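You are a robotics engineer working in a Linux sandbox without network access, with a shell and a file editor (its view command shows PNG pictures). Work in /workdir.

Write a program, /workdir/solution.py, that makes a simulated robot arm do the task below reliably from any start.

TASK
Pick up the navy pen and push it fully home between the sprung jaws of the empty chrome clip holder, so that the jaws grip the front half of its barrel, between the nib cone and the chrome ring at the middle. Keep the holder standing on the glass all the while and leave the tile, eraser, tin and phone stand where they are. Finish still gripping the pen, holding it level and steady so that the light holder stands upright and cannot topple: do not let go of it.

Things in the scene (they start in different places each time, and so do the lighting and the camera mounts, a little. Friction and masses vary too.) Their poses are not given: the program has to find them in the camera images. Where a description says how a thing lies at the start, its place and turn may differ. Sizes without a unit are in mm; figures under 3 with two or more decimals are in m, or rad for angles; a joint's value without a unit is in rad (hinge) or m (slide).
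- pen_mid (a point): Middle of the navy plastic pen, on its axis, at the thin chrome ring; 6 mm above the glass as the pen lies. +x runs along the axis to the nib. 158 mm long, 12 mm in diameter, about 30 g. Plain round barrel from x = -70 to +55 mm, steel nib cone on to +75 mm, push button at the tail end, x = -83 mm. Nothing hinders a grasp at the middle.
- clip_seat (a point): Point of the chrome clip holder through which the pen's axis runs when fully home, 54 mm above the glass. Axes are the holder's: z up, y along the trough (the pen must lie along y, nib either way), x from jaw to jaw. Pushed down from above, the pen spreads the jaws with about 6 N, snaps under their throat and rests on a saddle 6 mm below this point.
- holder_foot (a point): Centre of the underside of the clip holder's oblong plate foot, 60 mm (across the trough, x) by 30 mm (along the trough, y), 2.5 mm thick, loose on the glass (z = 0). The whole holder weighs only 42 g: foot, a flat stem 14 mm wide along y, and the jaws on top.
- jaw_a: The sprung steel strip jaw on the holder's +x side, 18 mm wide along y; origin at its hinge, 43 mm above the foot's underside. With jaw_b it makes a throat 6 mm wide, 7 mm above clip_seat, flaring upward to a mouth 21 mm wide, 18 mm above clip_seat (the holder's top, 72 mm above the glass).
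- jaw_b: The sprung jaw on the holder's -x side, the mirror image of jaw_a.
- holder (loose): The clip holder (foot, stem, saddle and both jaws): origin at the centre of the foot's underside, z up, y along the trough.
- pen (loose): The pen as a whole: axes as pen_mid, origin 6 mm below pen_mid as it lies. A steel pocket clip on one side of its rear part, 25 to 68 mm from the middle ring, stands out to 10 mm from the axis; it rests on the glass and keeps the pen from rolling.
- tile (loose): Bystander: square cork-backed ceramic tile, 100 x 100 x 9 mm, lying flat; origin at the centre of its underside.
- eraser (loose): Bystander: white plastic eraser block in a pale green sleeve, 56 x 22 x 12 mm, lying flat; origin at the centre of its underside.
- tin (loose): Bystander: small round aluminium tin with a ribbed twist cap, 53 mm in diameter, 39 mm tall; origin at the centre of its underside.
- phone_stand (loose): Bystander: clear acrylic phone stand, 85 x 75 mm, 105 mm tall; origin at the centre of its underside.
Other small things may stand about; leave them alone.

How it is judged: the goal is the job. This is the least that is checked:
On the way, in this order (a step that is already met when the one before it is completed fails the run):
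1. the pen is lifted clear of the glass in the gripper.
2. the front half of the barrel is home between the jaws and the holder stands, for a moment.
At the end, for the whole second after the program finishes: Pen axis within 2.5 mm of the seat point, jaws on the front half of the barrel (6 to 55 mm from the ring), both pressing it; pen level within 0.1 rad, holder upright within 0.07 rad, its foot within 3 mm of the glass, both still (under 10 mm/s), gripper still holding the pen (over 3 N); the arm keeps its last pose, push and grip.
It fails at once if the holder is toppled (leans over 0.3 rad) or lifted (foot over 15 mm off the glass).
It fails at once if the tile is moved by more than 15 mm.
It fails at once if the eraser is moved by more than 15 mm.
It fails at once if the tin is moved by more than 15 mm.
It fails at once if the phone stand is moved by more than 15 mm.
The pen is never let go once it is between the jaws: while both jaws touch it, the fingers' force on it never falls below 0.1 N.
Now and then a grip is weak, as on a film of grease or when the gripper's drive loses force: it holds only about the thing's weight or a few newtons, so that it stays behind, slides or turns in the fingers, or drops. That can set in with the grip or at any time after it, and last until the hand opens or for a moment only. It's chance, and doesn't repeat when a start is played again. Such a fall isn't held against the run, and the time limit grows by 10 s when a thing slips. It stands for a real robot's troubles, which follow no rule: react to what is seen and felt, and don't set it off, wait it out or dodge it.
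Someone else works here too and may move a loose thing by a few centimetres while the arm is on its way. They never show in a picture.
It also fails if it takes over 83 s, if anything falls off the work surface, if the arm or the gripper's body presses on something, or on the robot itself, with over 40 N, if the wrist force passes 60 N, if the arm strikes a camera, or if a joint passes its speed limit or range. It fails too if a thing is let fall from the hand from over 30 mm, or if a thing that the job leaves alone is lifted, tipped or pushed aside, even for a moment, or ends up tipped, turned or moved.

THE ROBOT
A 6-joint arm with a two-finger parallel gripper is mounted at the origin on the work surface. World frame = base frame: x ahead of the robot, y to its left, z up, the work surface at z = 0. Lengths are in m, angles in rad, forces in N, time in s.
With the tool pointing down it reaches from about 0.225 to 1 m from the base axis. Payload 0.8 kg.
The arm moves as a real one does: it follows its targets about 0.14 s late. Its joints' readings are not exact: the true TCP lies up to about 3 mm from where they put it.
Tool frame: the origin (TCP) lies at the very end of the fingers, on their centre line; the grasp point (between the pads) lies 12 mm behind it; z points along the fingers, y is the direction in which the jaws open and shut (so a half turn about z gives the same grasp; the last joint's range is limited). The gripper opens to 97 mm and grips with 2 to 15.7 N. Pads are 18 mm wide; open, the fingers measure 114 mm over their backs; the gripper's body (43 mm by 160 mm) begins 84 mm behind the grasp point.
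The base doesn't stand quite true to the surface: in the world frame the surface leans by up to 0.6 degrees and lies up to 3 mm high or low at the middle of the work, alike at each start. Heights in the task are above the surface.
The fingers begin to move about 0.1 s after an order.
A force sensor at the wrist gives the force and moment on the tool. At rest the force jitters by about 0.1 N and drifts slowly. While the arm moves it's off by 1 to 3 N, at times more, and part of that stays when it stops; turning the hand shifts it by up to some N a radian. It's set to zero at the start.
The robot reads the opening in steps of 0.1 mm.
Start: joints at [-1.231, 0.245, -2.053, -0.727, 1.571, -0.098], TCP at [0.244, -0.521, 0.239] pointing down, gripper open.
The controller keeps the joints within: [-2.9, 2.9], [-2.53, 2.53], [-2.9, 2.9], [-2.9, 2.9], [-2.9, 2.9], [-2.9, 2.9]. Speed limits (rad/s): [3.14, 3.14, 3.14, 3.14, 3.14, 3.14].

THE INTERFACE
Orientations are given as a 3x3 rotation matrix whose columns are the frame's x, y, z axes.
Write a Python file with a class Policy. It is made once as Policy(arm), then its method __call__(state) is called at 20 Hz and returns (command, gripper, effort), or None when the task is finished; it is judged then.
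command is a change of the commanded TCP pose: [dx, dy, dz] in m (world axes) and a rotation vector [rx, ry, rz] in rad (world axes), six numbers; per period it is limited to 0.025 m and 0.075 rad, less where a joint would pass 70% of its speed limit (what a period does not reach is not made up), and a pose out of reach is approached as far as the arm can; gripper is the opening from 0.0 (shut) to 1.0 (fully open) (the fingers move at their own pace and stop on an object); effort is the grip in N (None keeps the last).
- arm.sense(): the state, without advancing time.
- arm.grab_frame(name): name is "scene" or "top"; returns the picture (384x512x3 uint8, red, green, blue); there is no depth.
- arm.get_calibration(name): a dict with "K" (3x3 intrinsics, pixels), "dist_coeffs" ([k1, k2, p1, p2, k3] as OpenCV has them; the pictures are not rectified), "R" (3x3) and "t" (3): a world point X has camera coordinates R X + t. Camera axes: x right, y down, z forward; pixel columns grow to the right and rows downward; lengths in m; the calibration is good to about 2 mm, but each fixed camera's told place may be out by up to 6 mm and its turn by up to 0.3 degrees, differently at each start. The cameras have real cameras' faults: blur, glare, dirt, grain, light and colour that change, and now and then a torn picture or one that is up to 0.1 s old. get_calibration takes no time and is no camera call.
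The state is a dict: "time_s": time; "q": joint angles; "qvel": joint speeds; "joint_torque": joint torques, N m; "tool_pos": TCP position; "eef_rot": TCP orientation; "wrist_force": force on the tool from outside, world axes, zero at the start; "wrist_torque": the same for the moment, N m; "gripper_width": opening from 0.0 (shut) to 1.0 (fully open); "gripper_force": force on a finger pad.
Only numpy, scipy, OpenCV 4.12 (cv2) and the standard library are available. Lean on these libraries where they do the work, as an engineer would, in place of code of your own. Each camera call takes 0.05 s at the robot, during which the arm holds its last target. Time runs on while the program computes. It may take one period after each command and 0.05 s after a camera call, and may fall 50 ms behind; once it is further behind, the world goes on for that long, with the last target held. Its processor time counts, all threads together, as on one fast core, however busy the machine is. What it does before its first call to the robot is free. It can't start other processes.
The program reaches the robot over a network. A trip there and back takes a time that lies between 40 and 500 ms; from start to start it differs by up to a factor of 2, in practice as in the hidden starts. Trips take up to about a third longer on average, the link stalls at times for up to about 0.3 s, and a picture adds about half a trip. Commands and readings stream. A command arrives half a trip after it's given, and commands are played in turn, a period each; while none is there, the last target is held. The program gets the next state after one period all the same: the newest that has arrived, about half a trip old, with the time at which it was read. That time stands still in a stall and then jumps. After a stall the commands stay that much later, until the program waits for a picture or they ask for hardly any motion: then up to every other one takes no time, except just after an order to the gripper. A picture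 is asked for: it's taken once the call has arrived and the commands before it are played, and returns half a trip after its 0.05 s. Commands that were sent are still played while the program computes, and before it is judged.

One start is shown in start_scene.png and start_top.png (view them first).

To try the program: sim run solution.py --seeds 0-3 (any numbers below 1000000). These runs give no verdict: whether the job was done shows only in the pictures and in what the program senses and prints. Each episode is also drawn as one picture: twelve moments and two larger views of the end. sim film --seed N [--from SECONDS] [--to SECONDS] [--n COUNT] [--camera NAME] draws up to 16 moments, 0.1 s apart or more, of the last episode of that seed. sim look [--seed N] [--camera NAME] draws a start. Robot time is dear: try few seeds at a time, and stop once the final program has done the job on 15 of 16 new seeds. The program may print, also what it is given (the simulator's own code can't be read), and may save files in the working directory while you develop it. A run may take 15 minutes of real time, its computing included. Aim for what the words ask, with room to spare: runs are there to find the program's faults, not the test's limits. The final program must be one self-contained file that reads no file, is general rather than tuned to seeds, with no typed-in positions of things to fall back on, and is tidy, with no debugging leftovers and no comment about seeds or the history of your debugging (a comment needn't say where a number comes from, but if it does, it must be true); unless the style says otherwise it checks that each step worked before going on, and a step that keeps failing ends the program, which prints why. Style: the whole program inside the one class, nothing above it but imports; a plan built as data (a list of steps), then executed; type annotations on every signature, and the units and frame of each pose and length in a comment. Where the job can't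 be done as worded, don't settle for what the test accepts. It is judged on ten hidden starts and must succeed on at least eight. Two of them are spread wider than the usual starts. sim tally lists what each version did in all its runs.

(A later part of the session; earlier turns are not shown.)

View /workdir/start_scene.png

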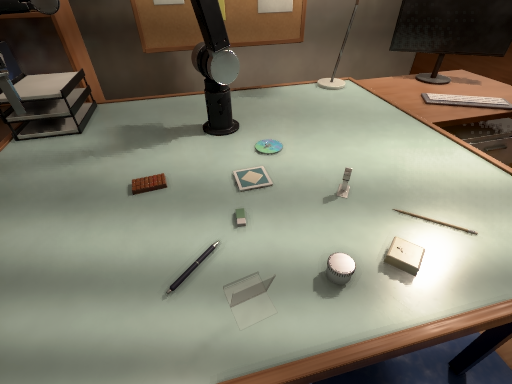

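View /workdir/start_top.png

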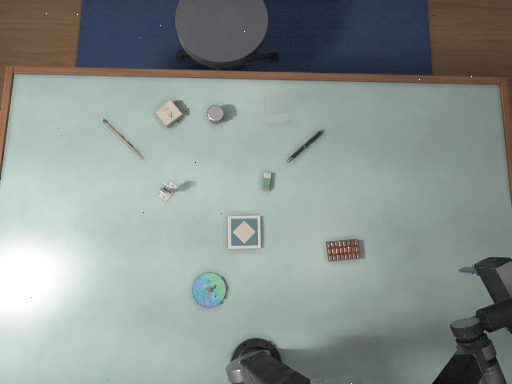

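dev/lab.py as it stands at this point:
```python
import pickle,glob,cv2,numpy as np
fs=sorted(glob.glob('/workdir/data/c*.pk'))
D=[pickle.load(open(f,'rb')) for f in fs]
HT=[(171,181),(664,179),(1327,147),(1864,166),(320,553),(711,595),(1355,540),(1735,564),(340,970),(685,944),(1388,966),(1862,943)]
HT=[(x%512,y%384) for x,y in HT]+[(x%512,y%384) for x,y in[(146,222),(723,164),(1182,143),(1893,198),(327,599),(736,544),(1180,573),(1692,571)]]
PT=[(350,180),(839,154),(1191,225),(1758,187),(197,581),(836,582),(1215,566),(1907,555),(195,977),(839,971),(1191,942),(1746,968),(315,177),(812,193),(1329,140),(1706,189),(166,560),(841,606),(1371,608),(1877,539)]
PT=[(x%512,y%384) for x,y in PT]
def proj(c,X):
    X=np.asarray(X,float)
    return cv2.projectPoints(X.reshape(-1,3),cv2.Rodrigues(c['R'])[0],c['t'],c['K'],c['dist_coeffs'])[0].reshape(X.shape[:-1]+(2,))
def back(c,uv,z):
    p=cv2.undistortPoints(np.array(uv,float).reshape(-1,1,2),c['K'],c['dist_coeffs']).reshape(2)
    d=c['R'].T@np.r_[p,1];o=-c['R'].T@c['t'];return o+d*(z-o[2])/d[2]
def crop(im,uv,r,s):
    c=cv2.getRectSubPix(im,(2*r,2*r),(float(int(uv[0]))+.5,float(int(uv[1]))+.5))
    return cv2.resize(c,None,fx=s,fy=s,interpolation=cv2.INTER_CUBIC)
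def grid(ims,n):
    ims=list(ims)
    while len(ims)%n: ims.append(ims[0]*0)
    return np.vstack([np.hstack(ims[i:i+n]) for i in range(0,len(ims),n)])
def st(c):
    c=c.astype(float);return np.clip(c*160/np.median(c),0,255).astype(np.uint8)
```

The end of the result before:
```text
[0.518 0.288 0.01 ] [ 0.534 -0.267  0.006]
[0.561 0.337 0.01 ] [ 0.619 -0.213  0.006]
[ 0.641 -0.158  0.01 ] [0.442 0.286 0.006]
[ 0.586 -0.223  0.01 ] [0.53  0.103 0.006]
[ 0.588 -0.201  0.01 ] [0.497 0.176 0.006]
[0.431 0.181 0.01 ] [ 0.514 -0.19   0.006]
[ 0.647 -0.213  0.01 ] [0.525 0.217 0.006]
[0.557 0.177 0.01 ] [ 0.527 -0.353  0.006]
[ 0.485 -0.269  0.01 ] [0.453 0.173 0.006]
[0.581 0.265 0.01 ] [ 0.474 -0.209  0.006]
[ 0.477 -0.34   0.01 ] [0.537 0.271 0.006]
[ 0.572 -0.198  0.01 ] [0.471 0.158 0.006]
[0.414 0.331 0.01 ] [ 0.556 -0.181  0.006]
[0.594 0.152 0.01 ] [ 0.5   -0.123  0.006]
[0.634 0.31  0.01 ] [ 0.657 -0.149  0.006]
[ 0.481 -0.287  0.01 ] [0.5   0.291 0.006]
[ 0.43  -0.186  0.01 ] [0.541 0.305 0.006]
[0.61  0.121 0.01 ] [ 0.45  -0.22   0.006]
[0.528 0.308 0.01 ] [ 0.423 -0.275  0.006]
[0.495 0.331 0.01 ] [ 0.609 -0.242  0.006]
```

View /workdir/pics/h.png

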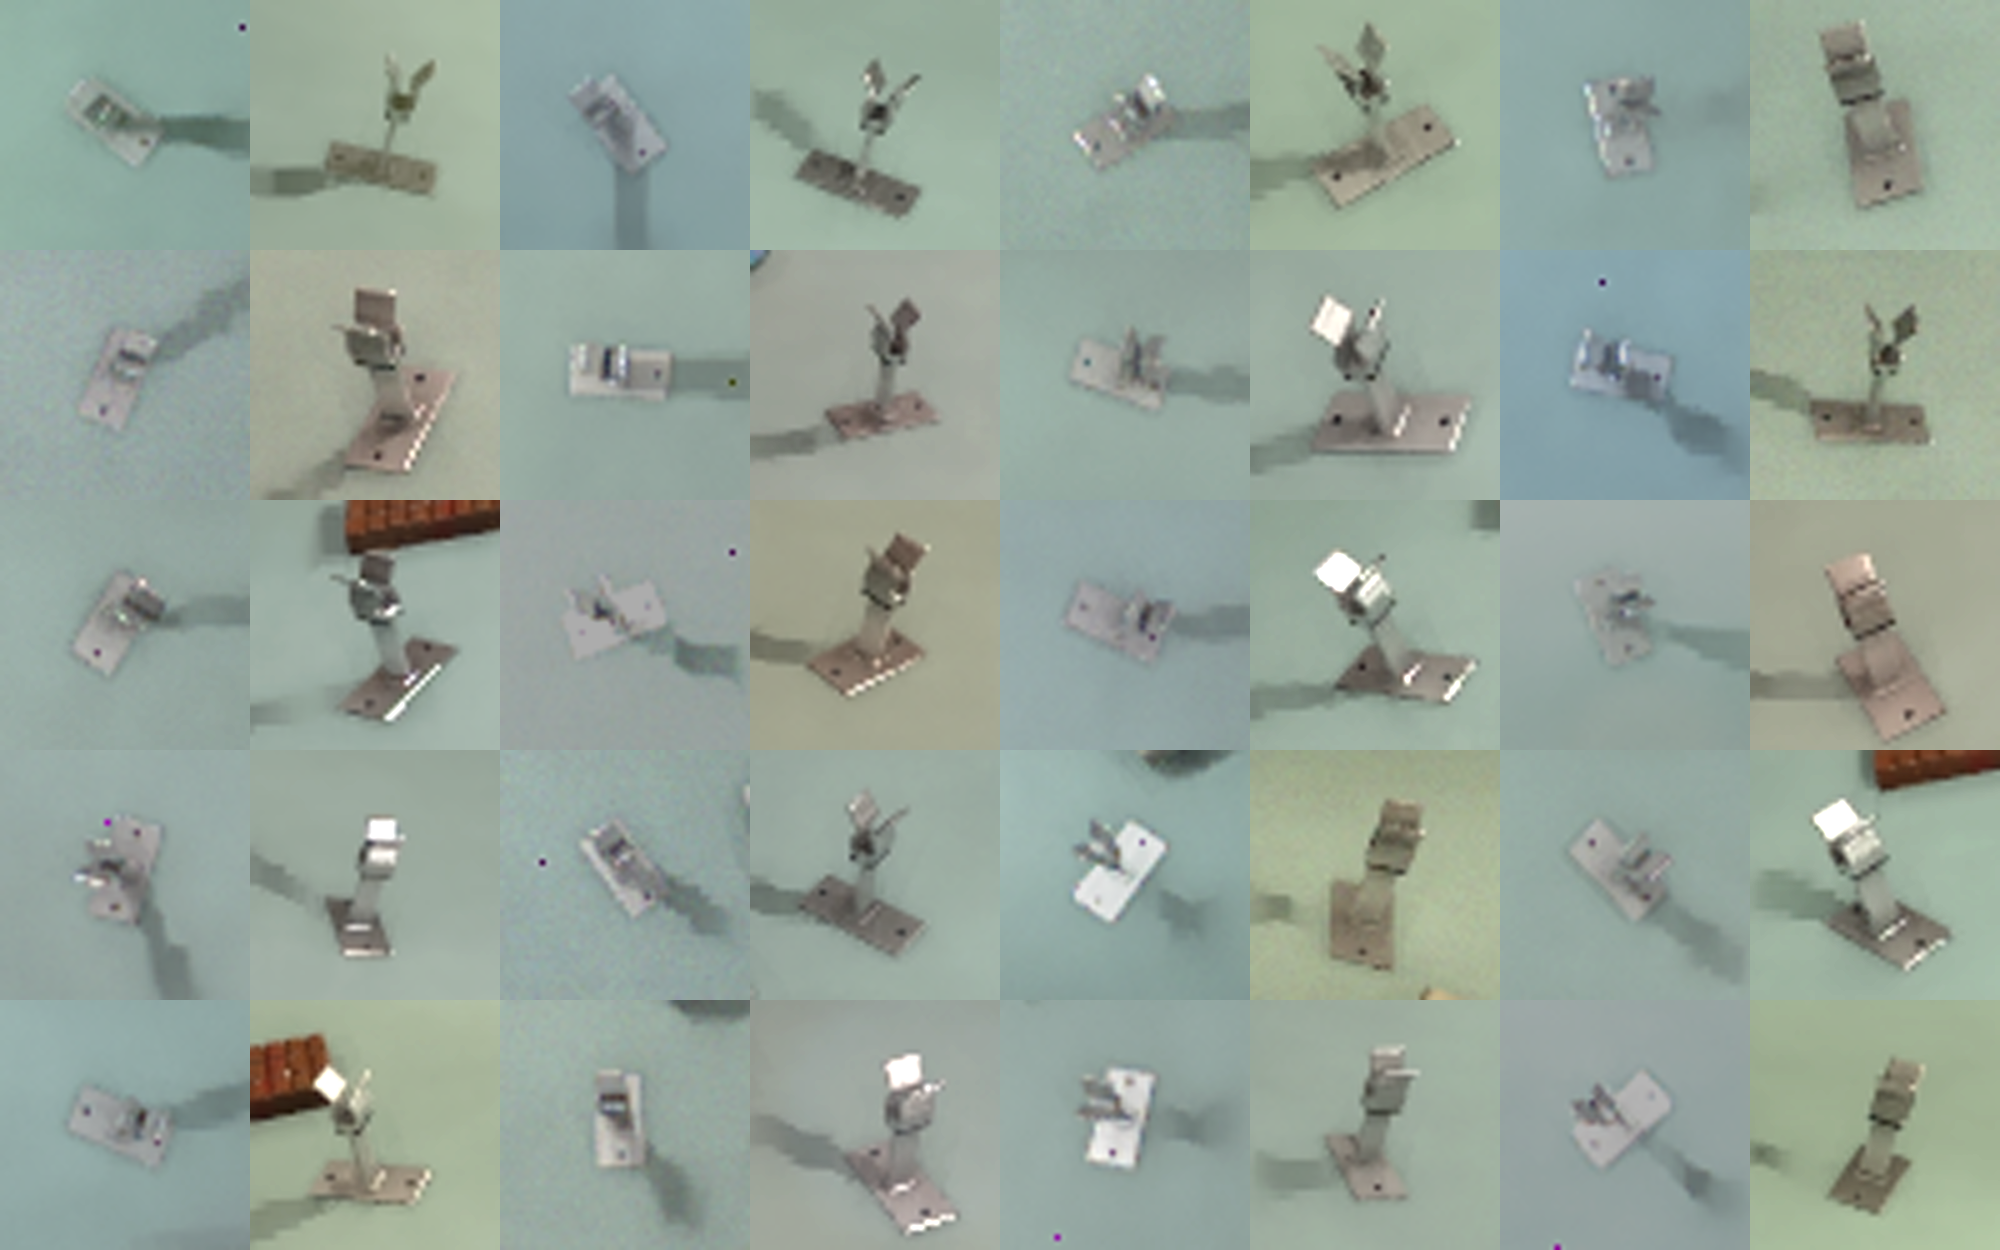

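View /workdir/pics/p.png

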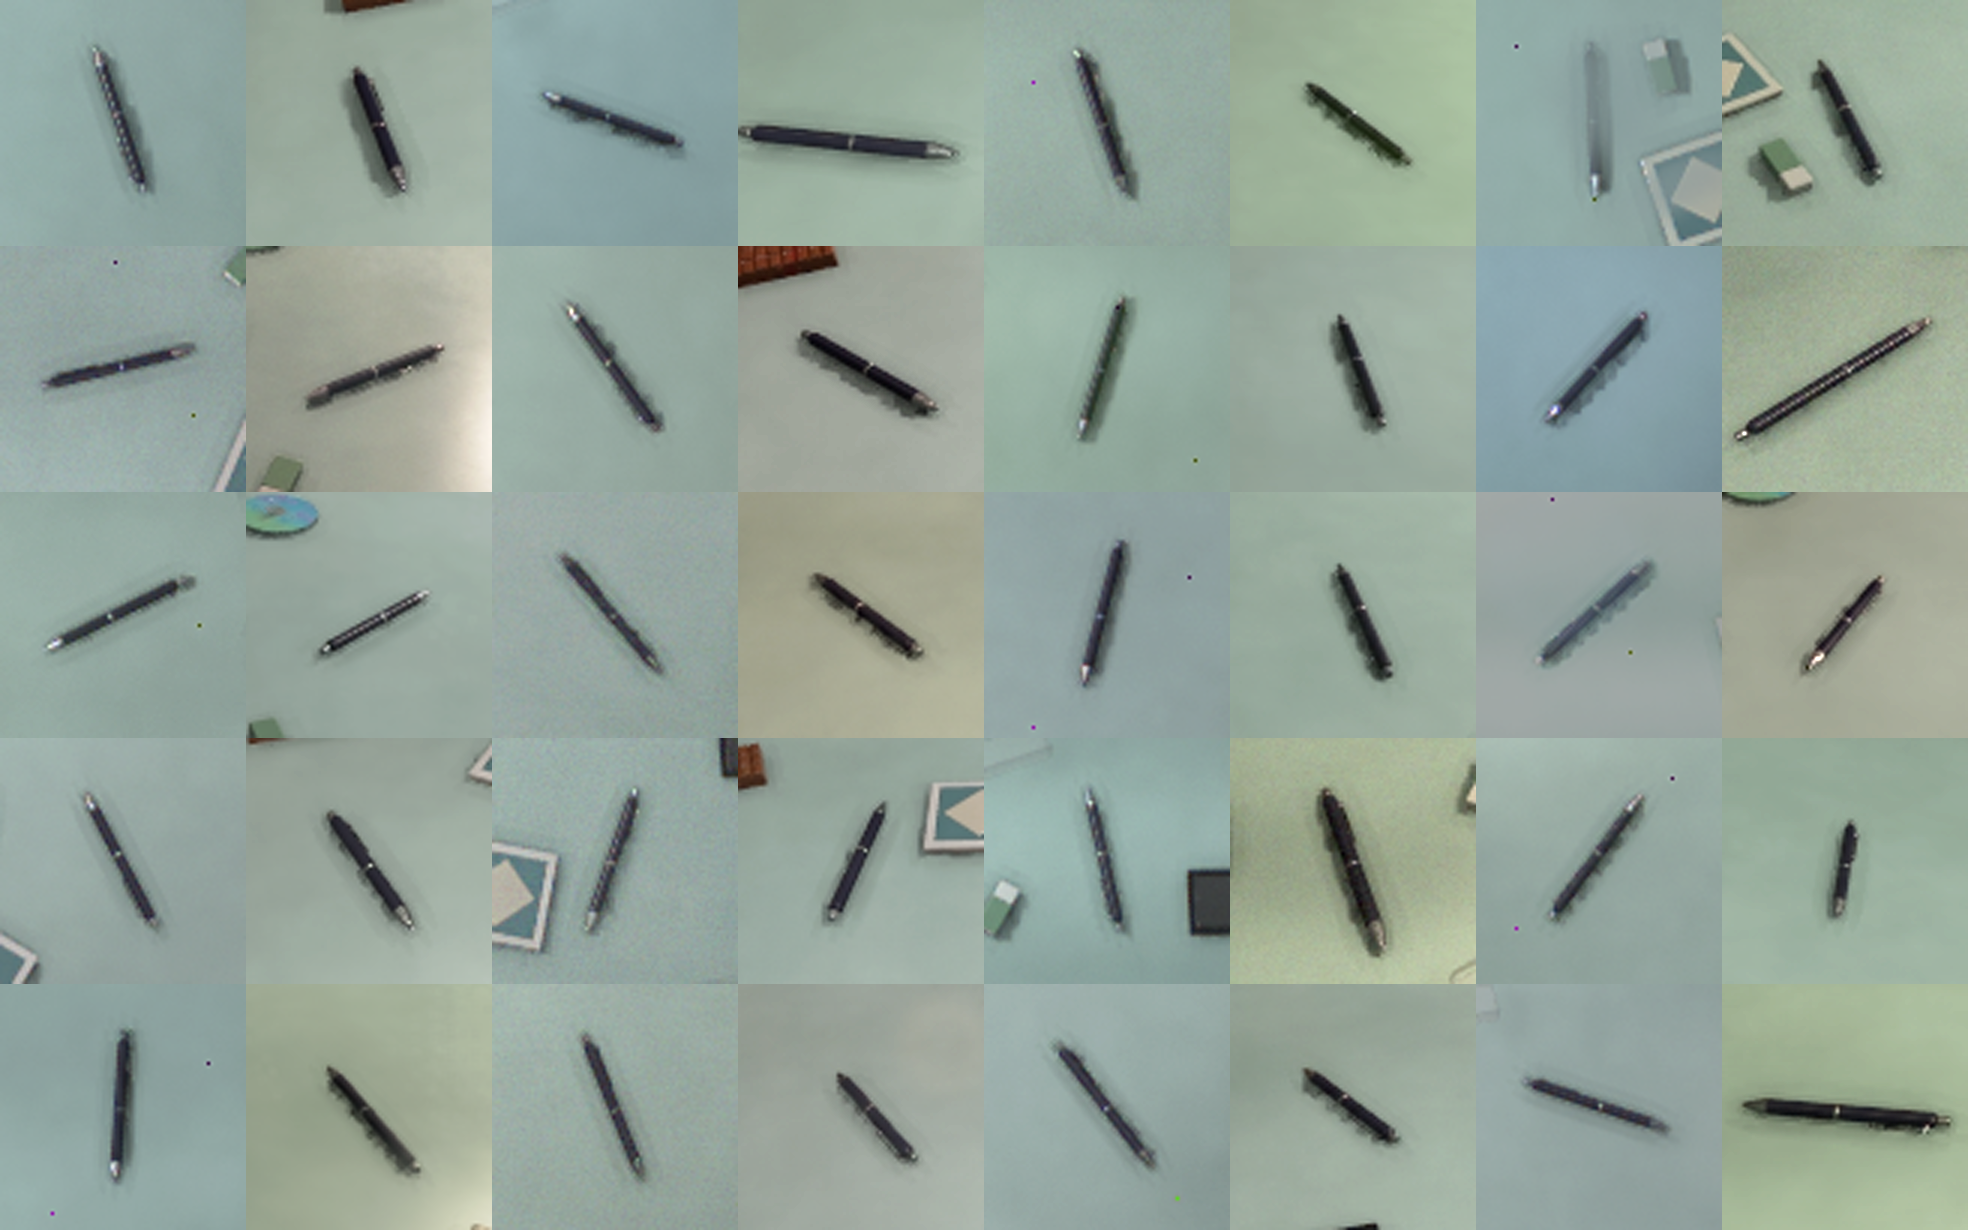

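```bash
cd /workdir; cat > dev/f.py <<'E'
from lab import *
def feat(frames):
    im=np.mean(frames,0).astype(np.float32)
    bg=cv2.GaussianBlur(cv2.medianBlur(im.round().astype(np.uint8),41).astype(np.float32),(0,0),3)+4
    r=(im+4)/bg
    r/=np.median(r,axis=1,keepdims=True)
    return r
a=[];b=[]
for d,h,p in zip(D,HT,PT):
    H=back(d['cal']['top'],h,.01)
    for n,uv in(('top',h),('scene',proj(d['cal']['scene'],H+[0,0,.02]))):
        r=feat(d[n]);c=r[...,0]-r[...,1];c2=r[...,2]-r[...,1]
        a.append(crop(np.clip(80+c*600,0,255).astype(np.uint8),uv,25,5))
        b.append(crop(np.clip(80+c2*600,0,255).astype(np.uint8),uv,25,5))
cv2.imwrite('pics/h.png',grid(a,8));cv2.imwrite('pics/p.png',grid(b,8))
a=[]
for i in(1,3,9,11,14):
  for f in D[i]['top'][:3]: a.append(f[60:260,100:400,::-1])
  for f in D[i]['scene'][:3]: a.append(f[120:320,100:400,::-1])
cv2.imwrite('pics/r.png',grid(a,6))
E
python3 dev/f.py
```

View /workdir/pics/h.png

View /workdir/pics/r.png

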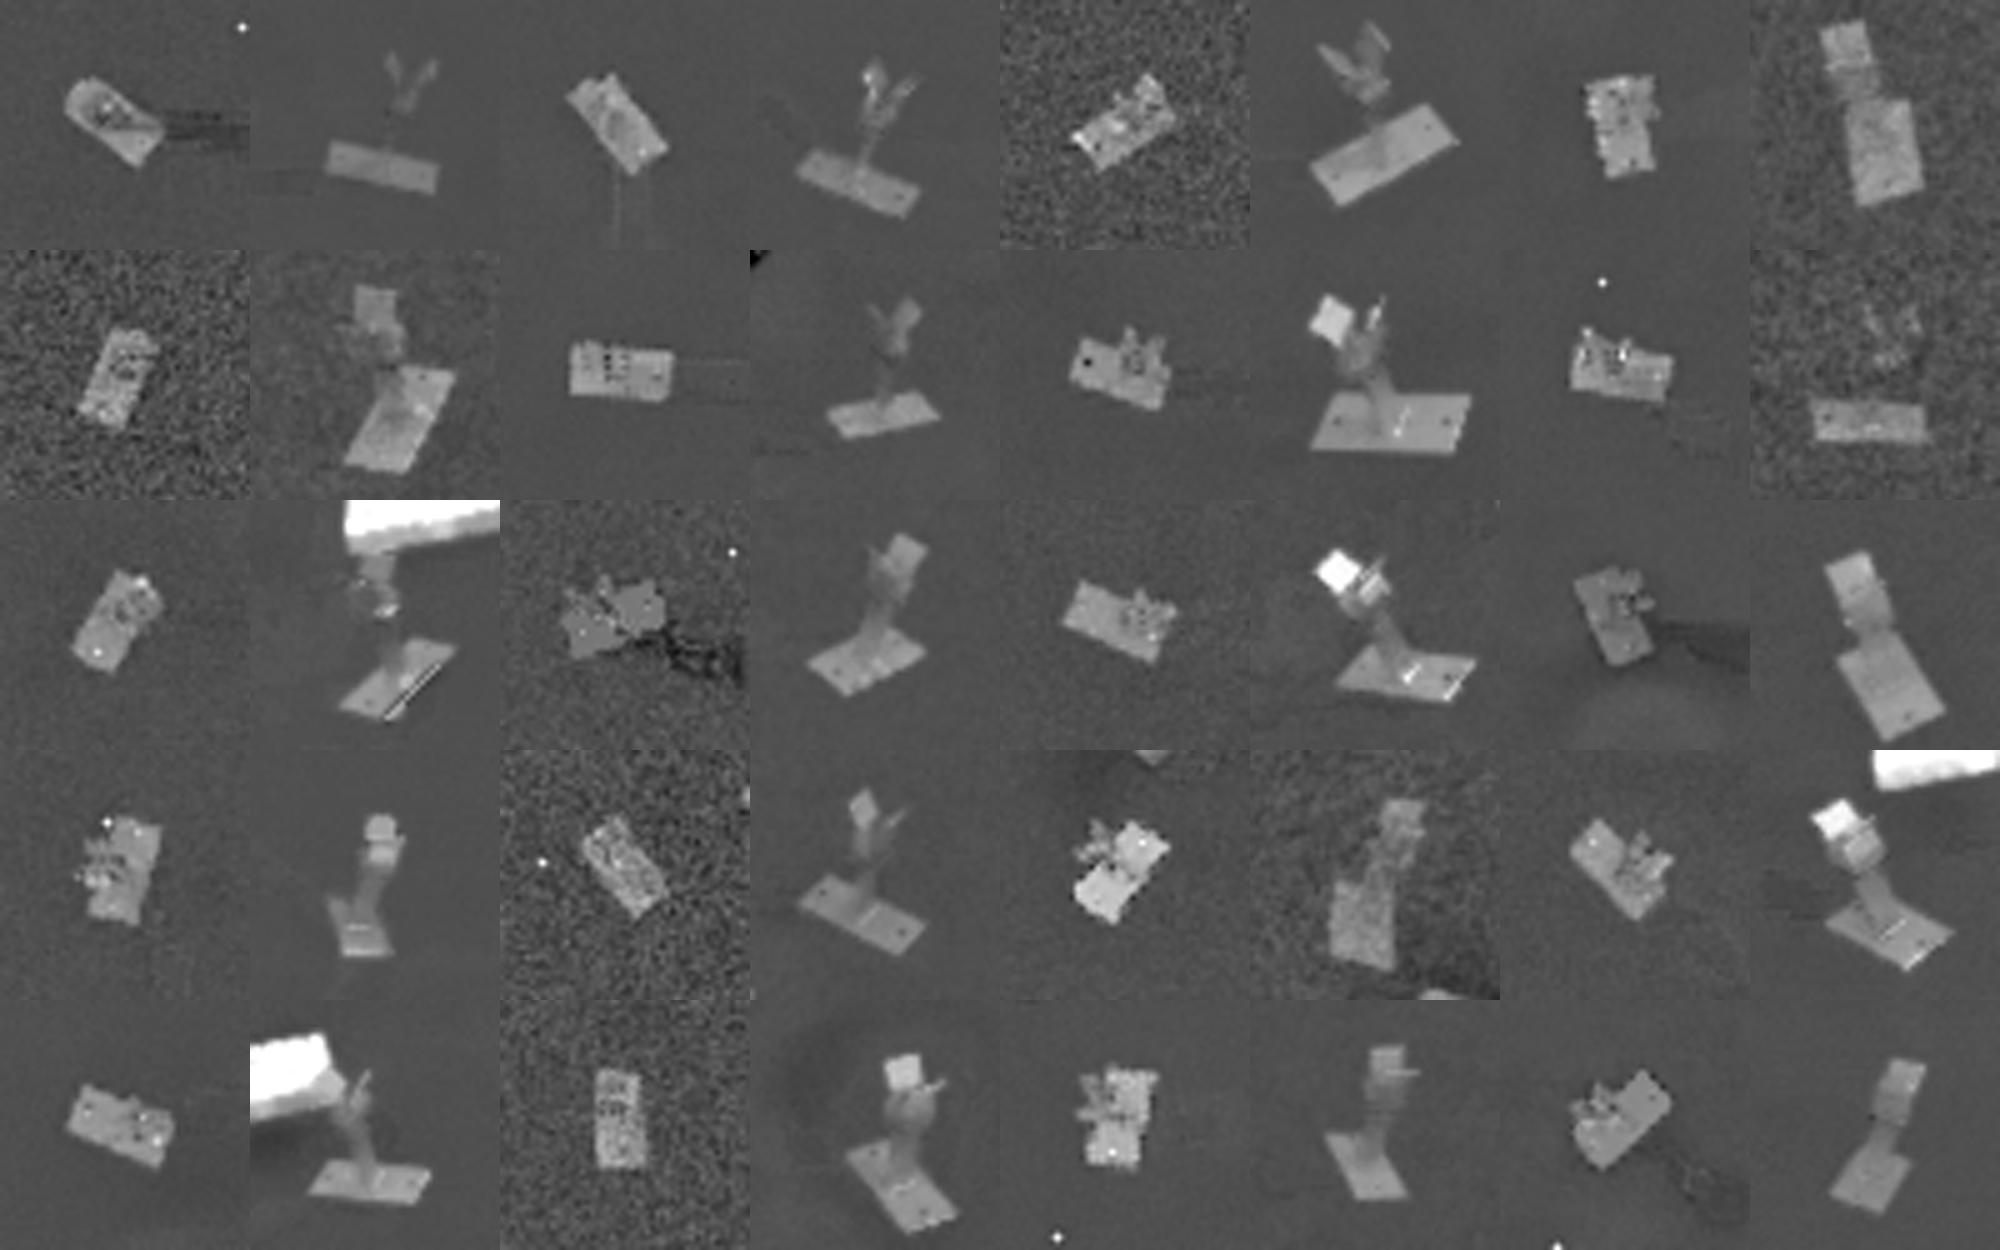

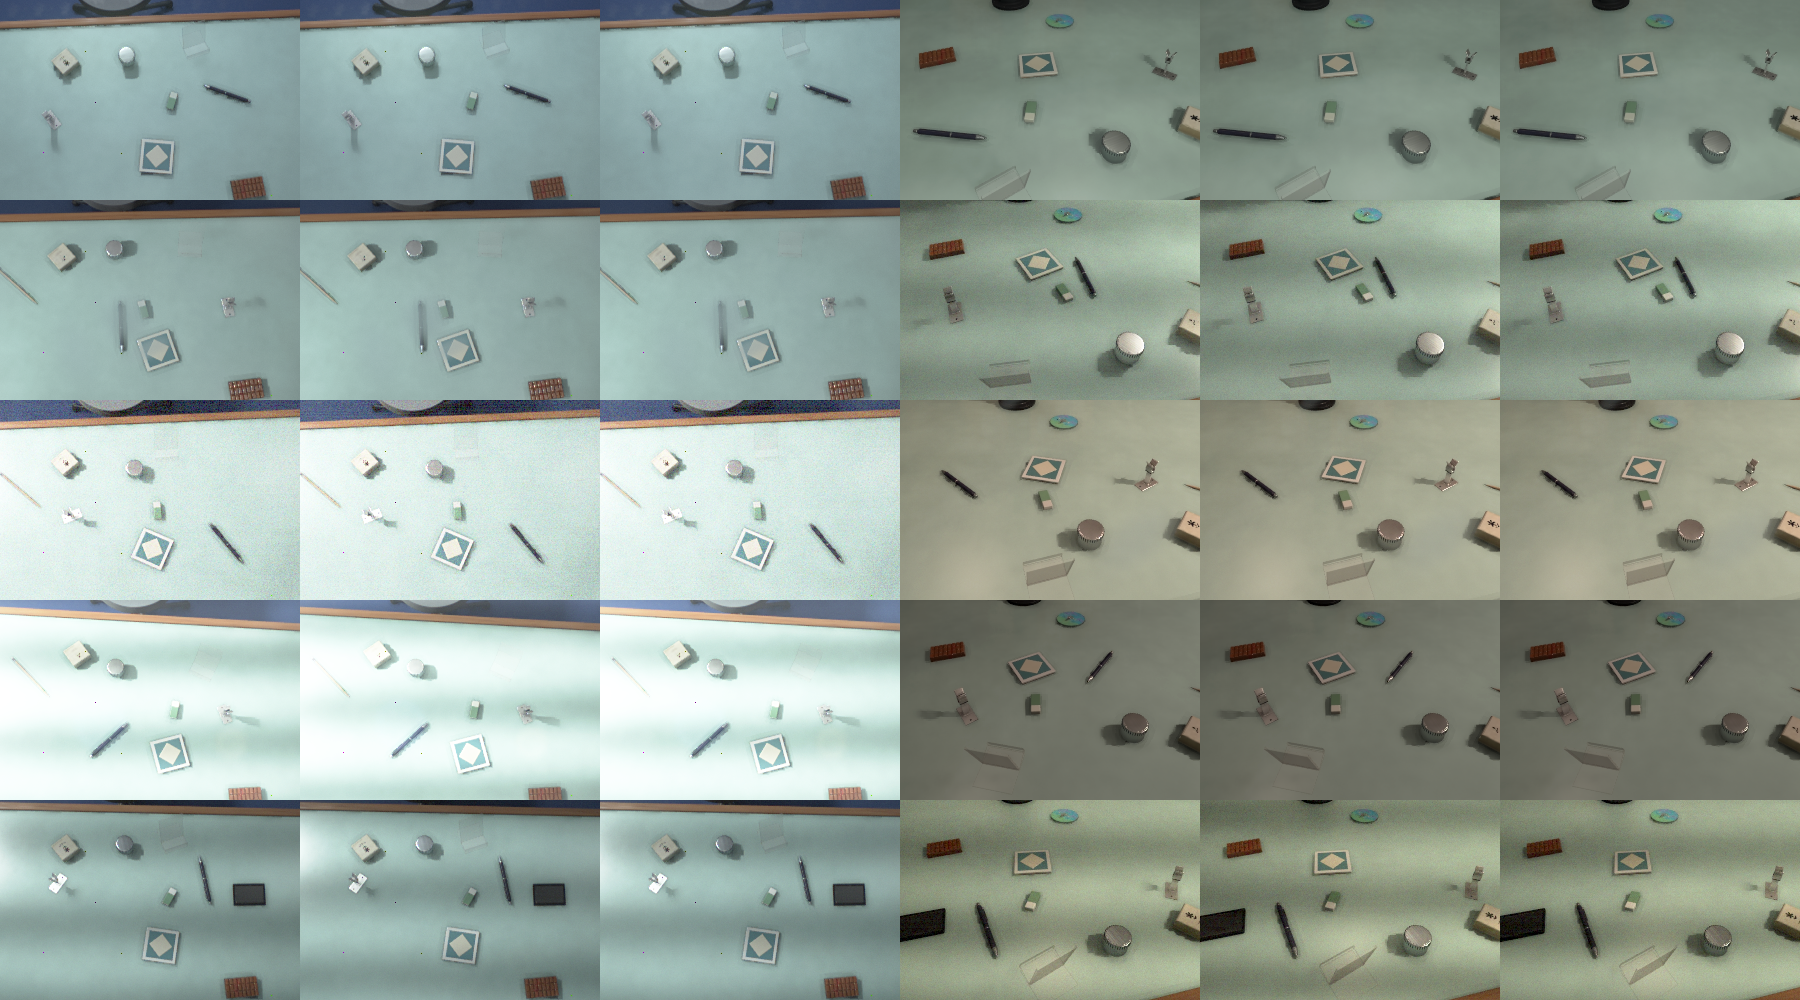

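```bash
cd /workdir; cat > dev/vis.py <<'E'
import cv2, numpy as np, itertools
from scipy.optimize import minimize
from scipy.spatial.transform import Rotation
cv2.setNumThreads(1)
def project(c,X):
    p=X@c['R'].T+c['t']; p=p[...,:2]/p[...,2:]
    r2=(p*p).sum(-1,keepdims=True); k=c['dist_coeffs']
    return p*(1+r2*(k[0]+r2*(k[1]+r2*k[4])))*np.diag(c['K'])[:2]+c['K'][:2,2]
def eye(c): return -c['R'].T@c['t']
def contrast(frames):
    im=(np.median(frames,0) if len(frames)>2 else np.mean(frames,0)).astype(np.float32)
    bg=cv2.GaussianBlur(cv2.medianBlur(im.round().astype(np.uint8),41).astype(np.float32),(0,0),3)+4
    r=(im+4)/bg
    r/=np.median(r[:,::4],axis=1,keepdims=True)
    return np.dstack([r.mean(2)-1,r[...,0]-r[...,1],r[...,2]-r[...,1]]).astype(np.float32)
def box(x,y,z): return np.array(list(itertools.product(x,y,z)),float)
def holder_model(g=(1.5,5,7.5,54,3.5,61,11,72,5,42,48,22)):
    st,hx,wx,wz,tx,tz,mx,mz,sx,s0,s1,hole=g
    P=[box((-30,30),(-15,15),(0,2.5)),box((-30,30),(-15,15),(2.5,2.5)),
       box((hole-2,hole+2),(-2,2),(2.6,2.6)),box((-hole-2,-hole+2),(-2,2),(2.6,2.6)),
       box((-st,st),(-7,7),(2.5,s0)),box((-sx,sx),(-9,9),(s0,s1))]
    prof=[(hx,43),(wx,wz),(tx,tz),(mx,mz)]
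    for s in(1,-1):
        for a,b in zip(prof,prof[1:]):
            P.append(np.array([(s*(x+d),y,z) for x,z in(a,b) for d in(-.3,.3) for y in(-9,9)]))
    return dict(parts=np.array(P)/1e3,flat=5,w=np.array([.3,1,.5],np.float32),soft=.06)
def pen_model(g=(-83,-73,-70,3,5,55,75,5.5,1.5,1.2)):
    t0,t1,t2,rb,rt,c0,c1,rc0,rc1,rw=g
    a=np.arange(8)*np.pi/4
    seg=[(t0,rb,t1,rb),(t1,rt,t2,6),(t2,6,-rw,6),(-rw,6,rw,6),(rw,6,c0,6),(c0,rc0,c1,rc1)]
    P=[[(x,r*np.cos(k),r*np.sin(k)) for x,r in(s[:2],s[2:]) for k in a] for s in seg]
    return dict(parts=np.array(P)/1e3,flat=0,w=np.array([1,1,.5],np.float32),soft=.15)
def frame(yaw,pitch=0):
    c,s,cp,sp=np.cos(yaw),np.sin(yaw),np.cos(pitch),np.sin(pitch)
    return np.array([[c*cp,-s,-c*sp],[s*cp,c,-s*sp],[sp,0,cp]])
def place(m,pose): return m['parts']@frame(*pose[3:]).T+pose[:3]
S=4
class Patch:
    def __init__(s,cal,img,m,pose,margin=6,mask=None):
        s.cal=cal;s.m=m
        uv=project(cal,place(m,pose)).reshape(-1,2)
        s.lo=np.clip(np.floor(uv.min(0))-margin,0,(510,382)).astype(int);hi=np.clip(np.ceil(uv.max(0))+margin+1,s.lo+2,(512,384)).astype(int)
        s.w,s.h=hi-s.lo
        near=np.zeros((s.h,s.w),np.uint8);cv2.fillConvexPoly(near,cv2.convexHull((uv-s.lo).round().astype(np.int32)),1)
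        near=cv2.dilate(near,cv2.getStructuringElement(2,(2*margin+1,)*2))
        if mask is not None: near&=mask[s.lo[1]:hi[1],s.lo[0]:hi[0]]
        s.idx=np.flatnonzero(near)
        s.full=img[s.lo[1]:hi[1],s.lo[0]:hi[0]]
        s.y=(cv2.GaussianBlur(s.full,(0,0),.5)*m['w']).reshape(-1,3)[s.idx]
        s.K=len(m['parts'])+1
        s.cell=((np.arange(s.h*S)//S)[:,None]*s.w+np.arange(s.w*S)//S)*s.K
    def cover(s,pose):
        X=place(s.m,pose);uv=((project(s.cal,X)-s.lo+.5)*S-.5)*16
        d=np.linalg.norm(X.mean(1)-eye(s.cal),axis=1);d[:s.m['flat']]=100-np.arange(s.m['flat'])
        lab=np.zeros((s.h*S,s.w*S),np.uint8);uv=uv.round().astype(np.int32)
        for k in np.argsort(-d): cv2.fillConvexPoly(lab,cv2.convexHull(uv[k]),int(k)+1,8,4)
        c=np.bincount((s.cell+lab).ravel(),minlength=s.h*s.w*s.K).astype(np.float32).reshape(s.h,s.w,s.K)/S**2
        return cv2.GaussianBlur(c,(5,5),.7).reshape(-1,s.K)
    def loss(s,r): return np.log1p((r*r).sum(1)/s.m['soft']**2).sum()
    def cost(s,pose):
        A=s.cover(pose)[s.idx];A[:,0]=1
        s.col=np.linalg.solve(A.T@A+.05*np.eye(s.K),A.T@s.y)
        return s.loss(s.y-A@s.col)
    def null(s): return s.loss(s.y-np.median(s.y,0))
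def refine(patches,pose,basis,tol=.08,n=120):
    basis=np.array(basis,float);k=len(basis)
    f=lambda u:sum(p.cost(pose+u@basis) for p in patches)
    r=minimize(f,np.zeros(k),method='Nelder-Mead',options=dict(initial_simplex=np.vstack([np.zeros(k),np.eye(k)])-.25,xatol=tol,fatol=1e9,maxfev=n))
    return pose+r.x@basis,f(r.x)
FLAT=np.array([[.003,0,0,0,0],[0,.003,0,0,0],[0,0,0,.08,0]])
CELL=.003
GX,GY=np.meshgrid(np.arange(.15,.95,CELL),np.arange(-.6,.6,CELL))
def search(cals,imgs,kind):
    L,W,z,step,ch,sg,cap,pad=dict(holder=(.06,.03,.002,15,1,1,.3,.012),pen=(.14,.013,.006,6,0,-1,1,.015))[kind]
    n=int((L/2+pad)/CELL)+3;u,v=np.meshgrid(*[np.arange(-n,n+1)*CELL]*2)
    yaws=np.radians(np.arange(0,180,step));sc={}
    for name in imgs:
        uv=project(cals[name],np.dstack([GX,GY,GX*0+z])).astype(np.float32)
        m=cv2.remap(np.clip(sg*imgs[name][...,ch],-.02,cap),uv,None,cv2.INTER_LINEAR);out=[]
        for y in yaws:
            a,b=abs(u*np.cos(y)+v*np.sin(y)),abs(v*np.cos(y)-u*np.sin(y))
            d=np.maximum(a-L/2,b-W/2);M=(d<pad).astype(np.float32);T=np.clip(.5-d/CELL,0,1).astype(np.float32)
            N=M.sum();T=(T-T.sum()/N)*M;T/=np.linalg.norm(T)
            var=cv2.filter2D(m*m,-1,M)-cv2.filter2D(m,-1,M)**2/N
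            out.append(cv2.filter2D(m,-1,T)/np.sqrt(np.maximum(var,0)+N*(.07*cap)**2))
        sc[name]=np.array(out)
    tot=sum(np.array([cv2.dilate(a,np.ones((5,5),np.uint8)) for a in s]) for s in sc.values())/len(sc)
    res=[]
    for _ in range(3):
        k,i,j=np.unravel_index(tot.argmax(),tot.shape);c={}
        i0,j0=max(i-3,0),max(j-3,0)
        for name,s in sc.items():
            w=s[k,i0:i+4,j0:j+4];a,b=np.unravel_index(w.argmax(),w.shape)
            c[name]=np.array([GX[i0+a,j0+b],GY[i0+a,j0+b],0 if kind=='holder' else z,yaws[k],0])
        res.append((tot[k,i,j],c));tot[:,max(i-15,0):i+15,max(j-15,0):j+15]=-1
    return res
def draw(p,pose,s=5):
    im=np.clip(128+p.full[...,:1]*150+np.dstack([p.full[...,2],0*p.full[...,0],p.full[...,1]])*300,0,255).astype(np.uint8)
    im=cv2.resize(im,None,fx=s,fy=s,interpolation=cv2.INTER_CUBIC)
    for q in project(p.cal,place(p.m,pose)):
        cv2.polylines(im,[cv2.convexHull((((q-p.lo+.5)*s-.5)*16).astype(np.int32))],True,(0,255,0),1,16,4)
    return im
def pad(im,n=250):
    o=np.zeros((n,n,3),np.uint8);im=im[:n,:n];o[:im.shape[0],:im.shape[1]]=im;return o
E
cat > dev/t1.py <<'E'
from lab import *
from vis import *
import time
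np.set_printoptions(precision=3,suppress=True,linewidth=200)
HM,PM=holder_model(),pen_model();a=[];b=[];R=[]
for i,(d,h,p) in enumerate(zip(D,HT,PT)):
    t=time.process_time()
    I={n:contrast(d[n]) for n in('top','scene')};C=d['cal'];t1=time.process_time()
    hs=search(C,I,'holder');ps=search(C,I,'pen');t2=time.process_time()
    H=back(C['top'],h,.01);P=back(C['top'],p,.006)
    print(i,'H',[(round(float(s),2),int(np.linalg.norm(c['top'][:2]-H[:2])*1e3)) for s,c in hs],'P',[(round(float(s),2),int(np.linalg.norm(c['top'][:2]-P[:2])*1e3)) for s,c in ps])
    o={};q={};ex=[]
    for n in I:
        pa=Patch(C[n],I[n],HM,hs[0][1][n]);o[n],c=refine([pa],hs[0][1][n],FLAT);a.append(pad(draw(pa,o[n])));ex.append(1-c/pa.null())
    t3=time.process_time();dd=[]
    for n in I:
        p0=ps[0][1][n];pa=Patch(C[n],I[n],PM,p0);rr=[]
        for fl in(0,np.pi):
            p1=p0+[0,0,0,fl,0];p1[:3]+=.005*frame(p1[3])[:,0]
            rr.append(refine([pa],p1,FLAT*[1,1,1,.4,1]))
        k=int(rr[1][1]<rr[0][1]);q[n]=rr[k][0];dd.append(rr[1][1]-rr[0][1]);b.append(pad(draw(pa,q[n],3)));ex.append(1-rr[k][1]/pa.null())
    print('   dH',(o['top']-o['scene'])[[0,1,3]]*[1e3,1e3,57.3],'dP',(q['top']-q['scene'])[[0,1,3]]*[1e3,1e3,57.3],np.array(dd),np.array(ex),np.diff([t,t1,t2,t3,time.process_time()]))
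    R.append((o,q))
pickle.dump(R,open('dev/fit.pk','wb'))
cv2.imwrite('pics/h.png',grid(a,8));cv2.imwrite('pics/p.png',grid(b,8))
E
OPENBLAS_NUM_THREADS=1 python3 dev/t1.py
```

View /workdir/pics/h.png

```text
0 H [(0.75, 10), (0.67, 615), (0.64, 329)] P [(0.78, 0), (0.7, 726), (0.61, 675)]
   dH [-3.378  0.874 -0.464] dP [-4.144 -8.737  0.18 ] [12.242  3.449] [0.635 0.801 0.622 0.618] [0.139 1.667 0.048 0.073]
1 H [(0.78, 5), (0.67, 181), (0.64, 663)] P [(0.84, 3), (0.7, 644), (0.66, 490)]
   dH [-10.443  13.156  -1.313] dP [-14.183  10.067  -0.874] [ 3.094 19.404] [0.793 0.839 0.708 0.844] [0.1   1.346 0.025 0.047]
2 H [(0.81, 3), (0.64, 481), (0.63, 267)] P [(0.74, 3), (0.71, 297), (0.64, 240)]
   dH [ 4.921 -2.854  2.602] dP [ -9.915  -2.965 180.249] [-7.615  1.428] [0.661 0.784 0.664 0.749] [0.092 1.5   0.04  0.094]
3 H [(0.79, 1), (0.6, 256), (0.59, 668)] P [(0.69, 375), (0.64, 10), (0.64, 391)]
   dH [10.05   3.666  0.909] dP [ -1.795 -11.866  -0.815] [-0.452 -9.438] [0.849 0.794 0.596 0.619] [0.123 1.666 0.043 0.115]
4 H [(0.79, 2), (0.7, 272), (0.67, 533)] P [(0.79, 1), (0.74, 318), (0.61, 37)]
   dH [-4.44  -2.265  0.851] dP [ -6.045  -9.684 178.642] [-13.232   1.173] [0.666 0.728 0.857 0.781] [0.11  1.683 0.048 0.087]
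5 H [(0.85, 1), (0.64, 488), (0.63, 169)] P [(0.78, 7), (0.71, 659), (0.61, 606)]
   dH [-2.99  -2.928  0.26 ] dP [-14.195 -13.804 180.765] [-2.242  4.199] [0.72  0.832 0.704 0.6  ] [0.099 1.536 0.028 0.056]
6 H [(0.82, 1), (0.67, 327), (0.63, 524)] P [(0.77, 6), (0.69, 271), (0.61, 218)]
   dH [-3.013  0.643  0.32 ] dP [ 0.128 -4.382  1.768] [12.446 11.603] [0.804 0.76  0.656 0.625] [0.079 1.416 0.036 0.062]
7 H [(0.8, 2), (0.65, 521), (0.63, 199)] P [(0.73, 1), (0.7, 811), (0.6, 760)]
   dH [-2.534  1.812  3.383] dP [-7.366  0.486  0.129] [ 7.633 24.31 ] [0.66  0.719 0.656 0.698] [0.104 1.578 0.035 0.091]
8 H [(0.82, 1), (0.68, 154), (0.64, 607)] P [(0.81, 5), (0.74, 354), (0.68, 462)]
   dH [-10.254  -3.422   2.734] dP [ -8.432 -10.341 179.581] [-2.162  0.325] [0.741 0.349 0.841 0.766] [0.084 1.65  0.047 0.088]
9 H [(0.75, 6), (0.59, 265), (0.54, 334)] P [(0.87, 1), (0.65, 689), (0.63, 37)]
   dH [10.445 -0.02   4.281] dP [ 1.056 -1.694 -0.201] [-6.677 -8.931] [0.625 0.796 0.821 0.747] [0.113 1.733 0.025 0.05 ]
10 H [(0.8, 1), (0.68, 151), (0.66, 340)] P [(0.81, 9), (0.64, 387), (0.62, 383)]
   dH [-4.638 -3.414  1.964] dP [ 2.348 -5.815  1.279] [5.073 6.742] [0.843 0.691 0.65  0.672] [0.083 1.538 0.037 0.056]
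11 H [(0.73, 7), (0.67, 264), (0.63, 212)] P [(0.78, 4), (0.57, 444), (0.57, 353)]
   dH [-6.639  3.367  3.327] dP [-8.484  2.971  0.281] [-11.997  -3.375] [0.674 0.819 0.701 0.686] [0.081 1.483 0.038 0.068]
12 H [(0.77, 3), (0.65, 626), (0.63, 355)] P [(0.85, 7), (0.65, 640), (0.62, 35)]
   dH [-13.118   9.525  -1.469] dP [-10.207   1.382  -0.366] [-5.41  -2.125] [0.728 0.772 0.835 0.766] [0.097 1.509 0.035 0.074]
13 H [(0.79, 6), (0.64, 513), (0.63, 203)] P [(0.8, 2), (0.74, 609), (0.68, 555)]
   dH [5.341 3.503 1.151] dP [-0.433  0.418  2.526] [10.593 11.057] [0.564 0.833 0.687 0.825] [0.088 1.509 0.039 0.072]
14 H [(0.83, 2), (0.65, 672), (0.64, 369)] P [(0.84, 8), (0.65, 24), (0.56, 232)]
   dH [-1.832  3.916  1.406] dP [-3.86   3.672  0.701] [ 9.645 16.474] [0.834 0.759 0.741 0.642] [0.086 1.709 0.041 0.067]
15 H [(0.78, 2), (0.64, 147), (0.62, 164)] P [(0.84, 0), (0.58, 45), (0.56, 388)]
   dH [-5.35   1.012  0.011] dP [-7.908  6.95   0.205] [-13.495  -0.282] [0.776 0.692 0.715 0.811] [0.1   1.627 0.041 0.051]
16 H [(0.84, 0), (0.66, 144), (0.64, 226)] P [(0.82, 8), (0.61, 377), (0.59, 44)]
   dH [-13.733   6.4    -0.297] dP [-12.434   7.468   0.818] [-6.796 -8.274] [0.848 0.267 0.712 0.788] [0.093 1.399 0.028 0.061]
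17 H [(0.79, 3), (0.65, 175), (0.57, 205)] P [(0.87, 0), (0.64, 46), (0.63, 699)]
   dH [-10.889  -5.545  -1.295] dP [-14.952  -9.972  -0.111] [ -6.08  -12.772] [0.614 0.713 0.849 0.841] [0.073 1.271 0.025 0.04 ]
18 H [(0.81, 3), (0.64, 283), (0.62, 222)] P [(0.86, 0), (0.71, 773), (0.62, 35)]
   dH [3.342 3.765 1.576] dP [ 3.334  4.439 -0.088] [-11.704 -12.453] [0.835 0.831 0.805 0.74 ] [0.074 1.301 0.024 0.044]
19 H [(0.82, 3), (0.66, 641), (0.63, 321)] P [(0.87, 1), (0.67, 692), (0.63, 36)]
   dH [-10.611   4.135   1.258] dP [-9.026 -2.771 -0.284] [-11.801 -17.043] [0.862 0.896 0.866 0.816] [0.08  1.326 0.022 0.053]
```

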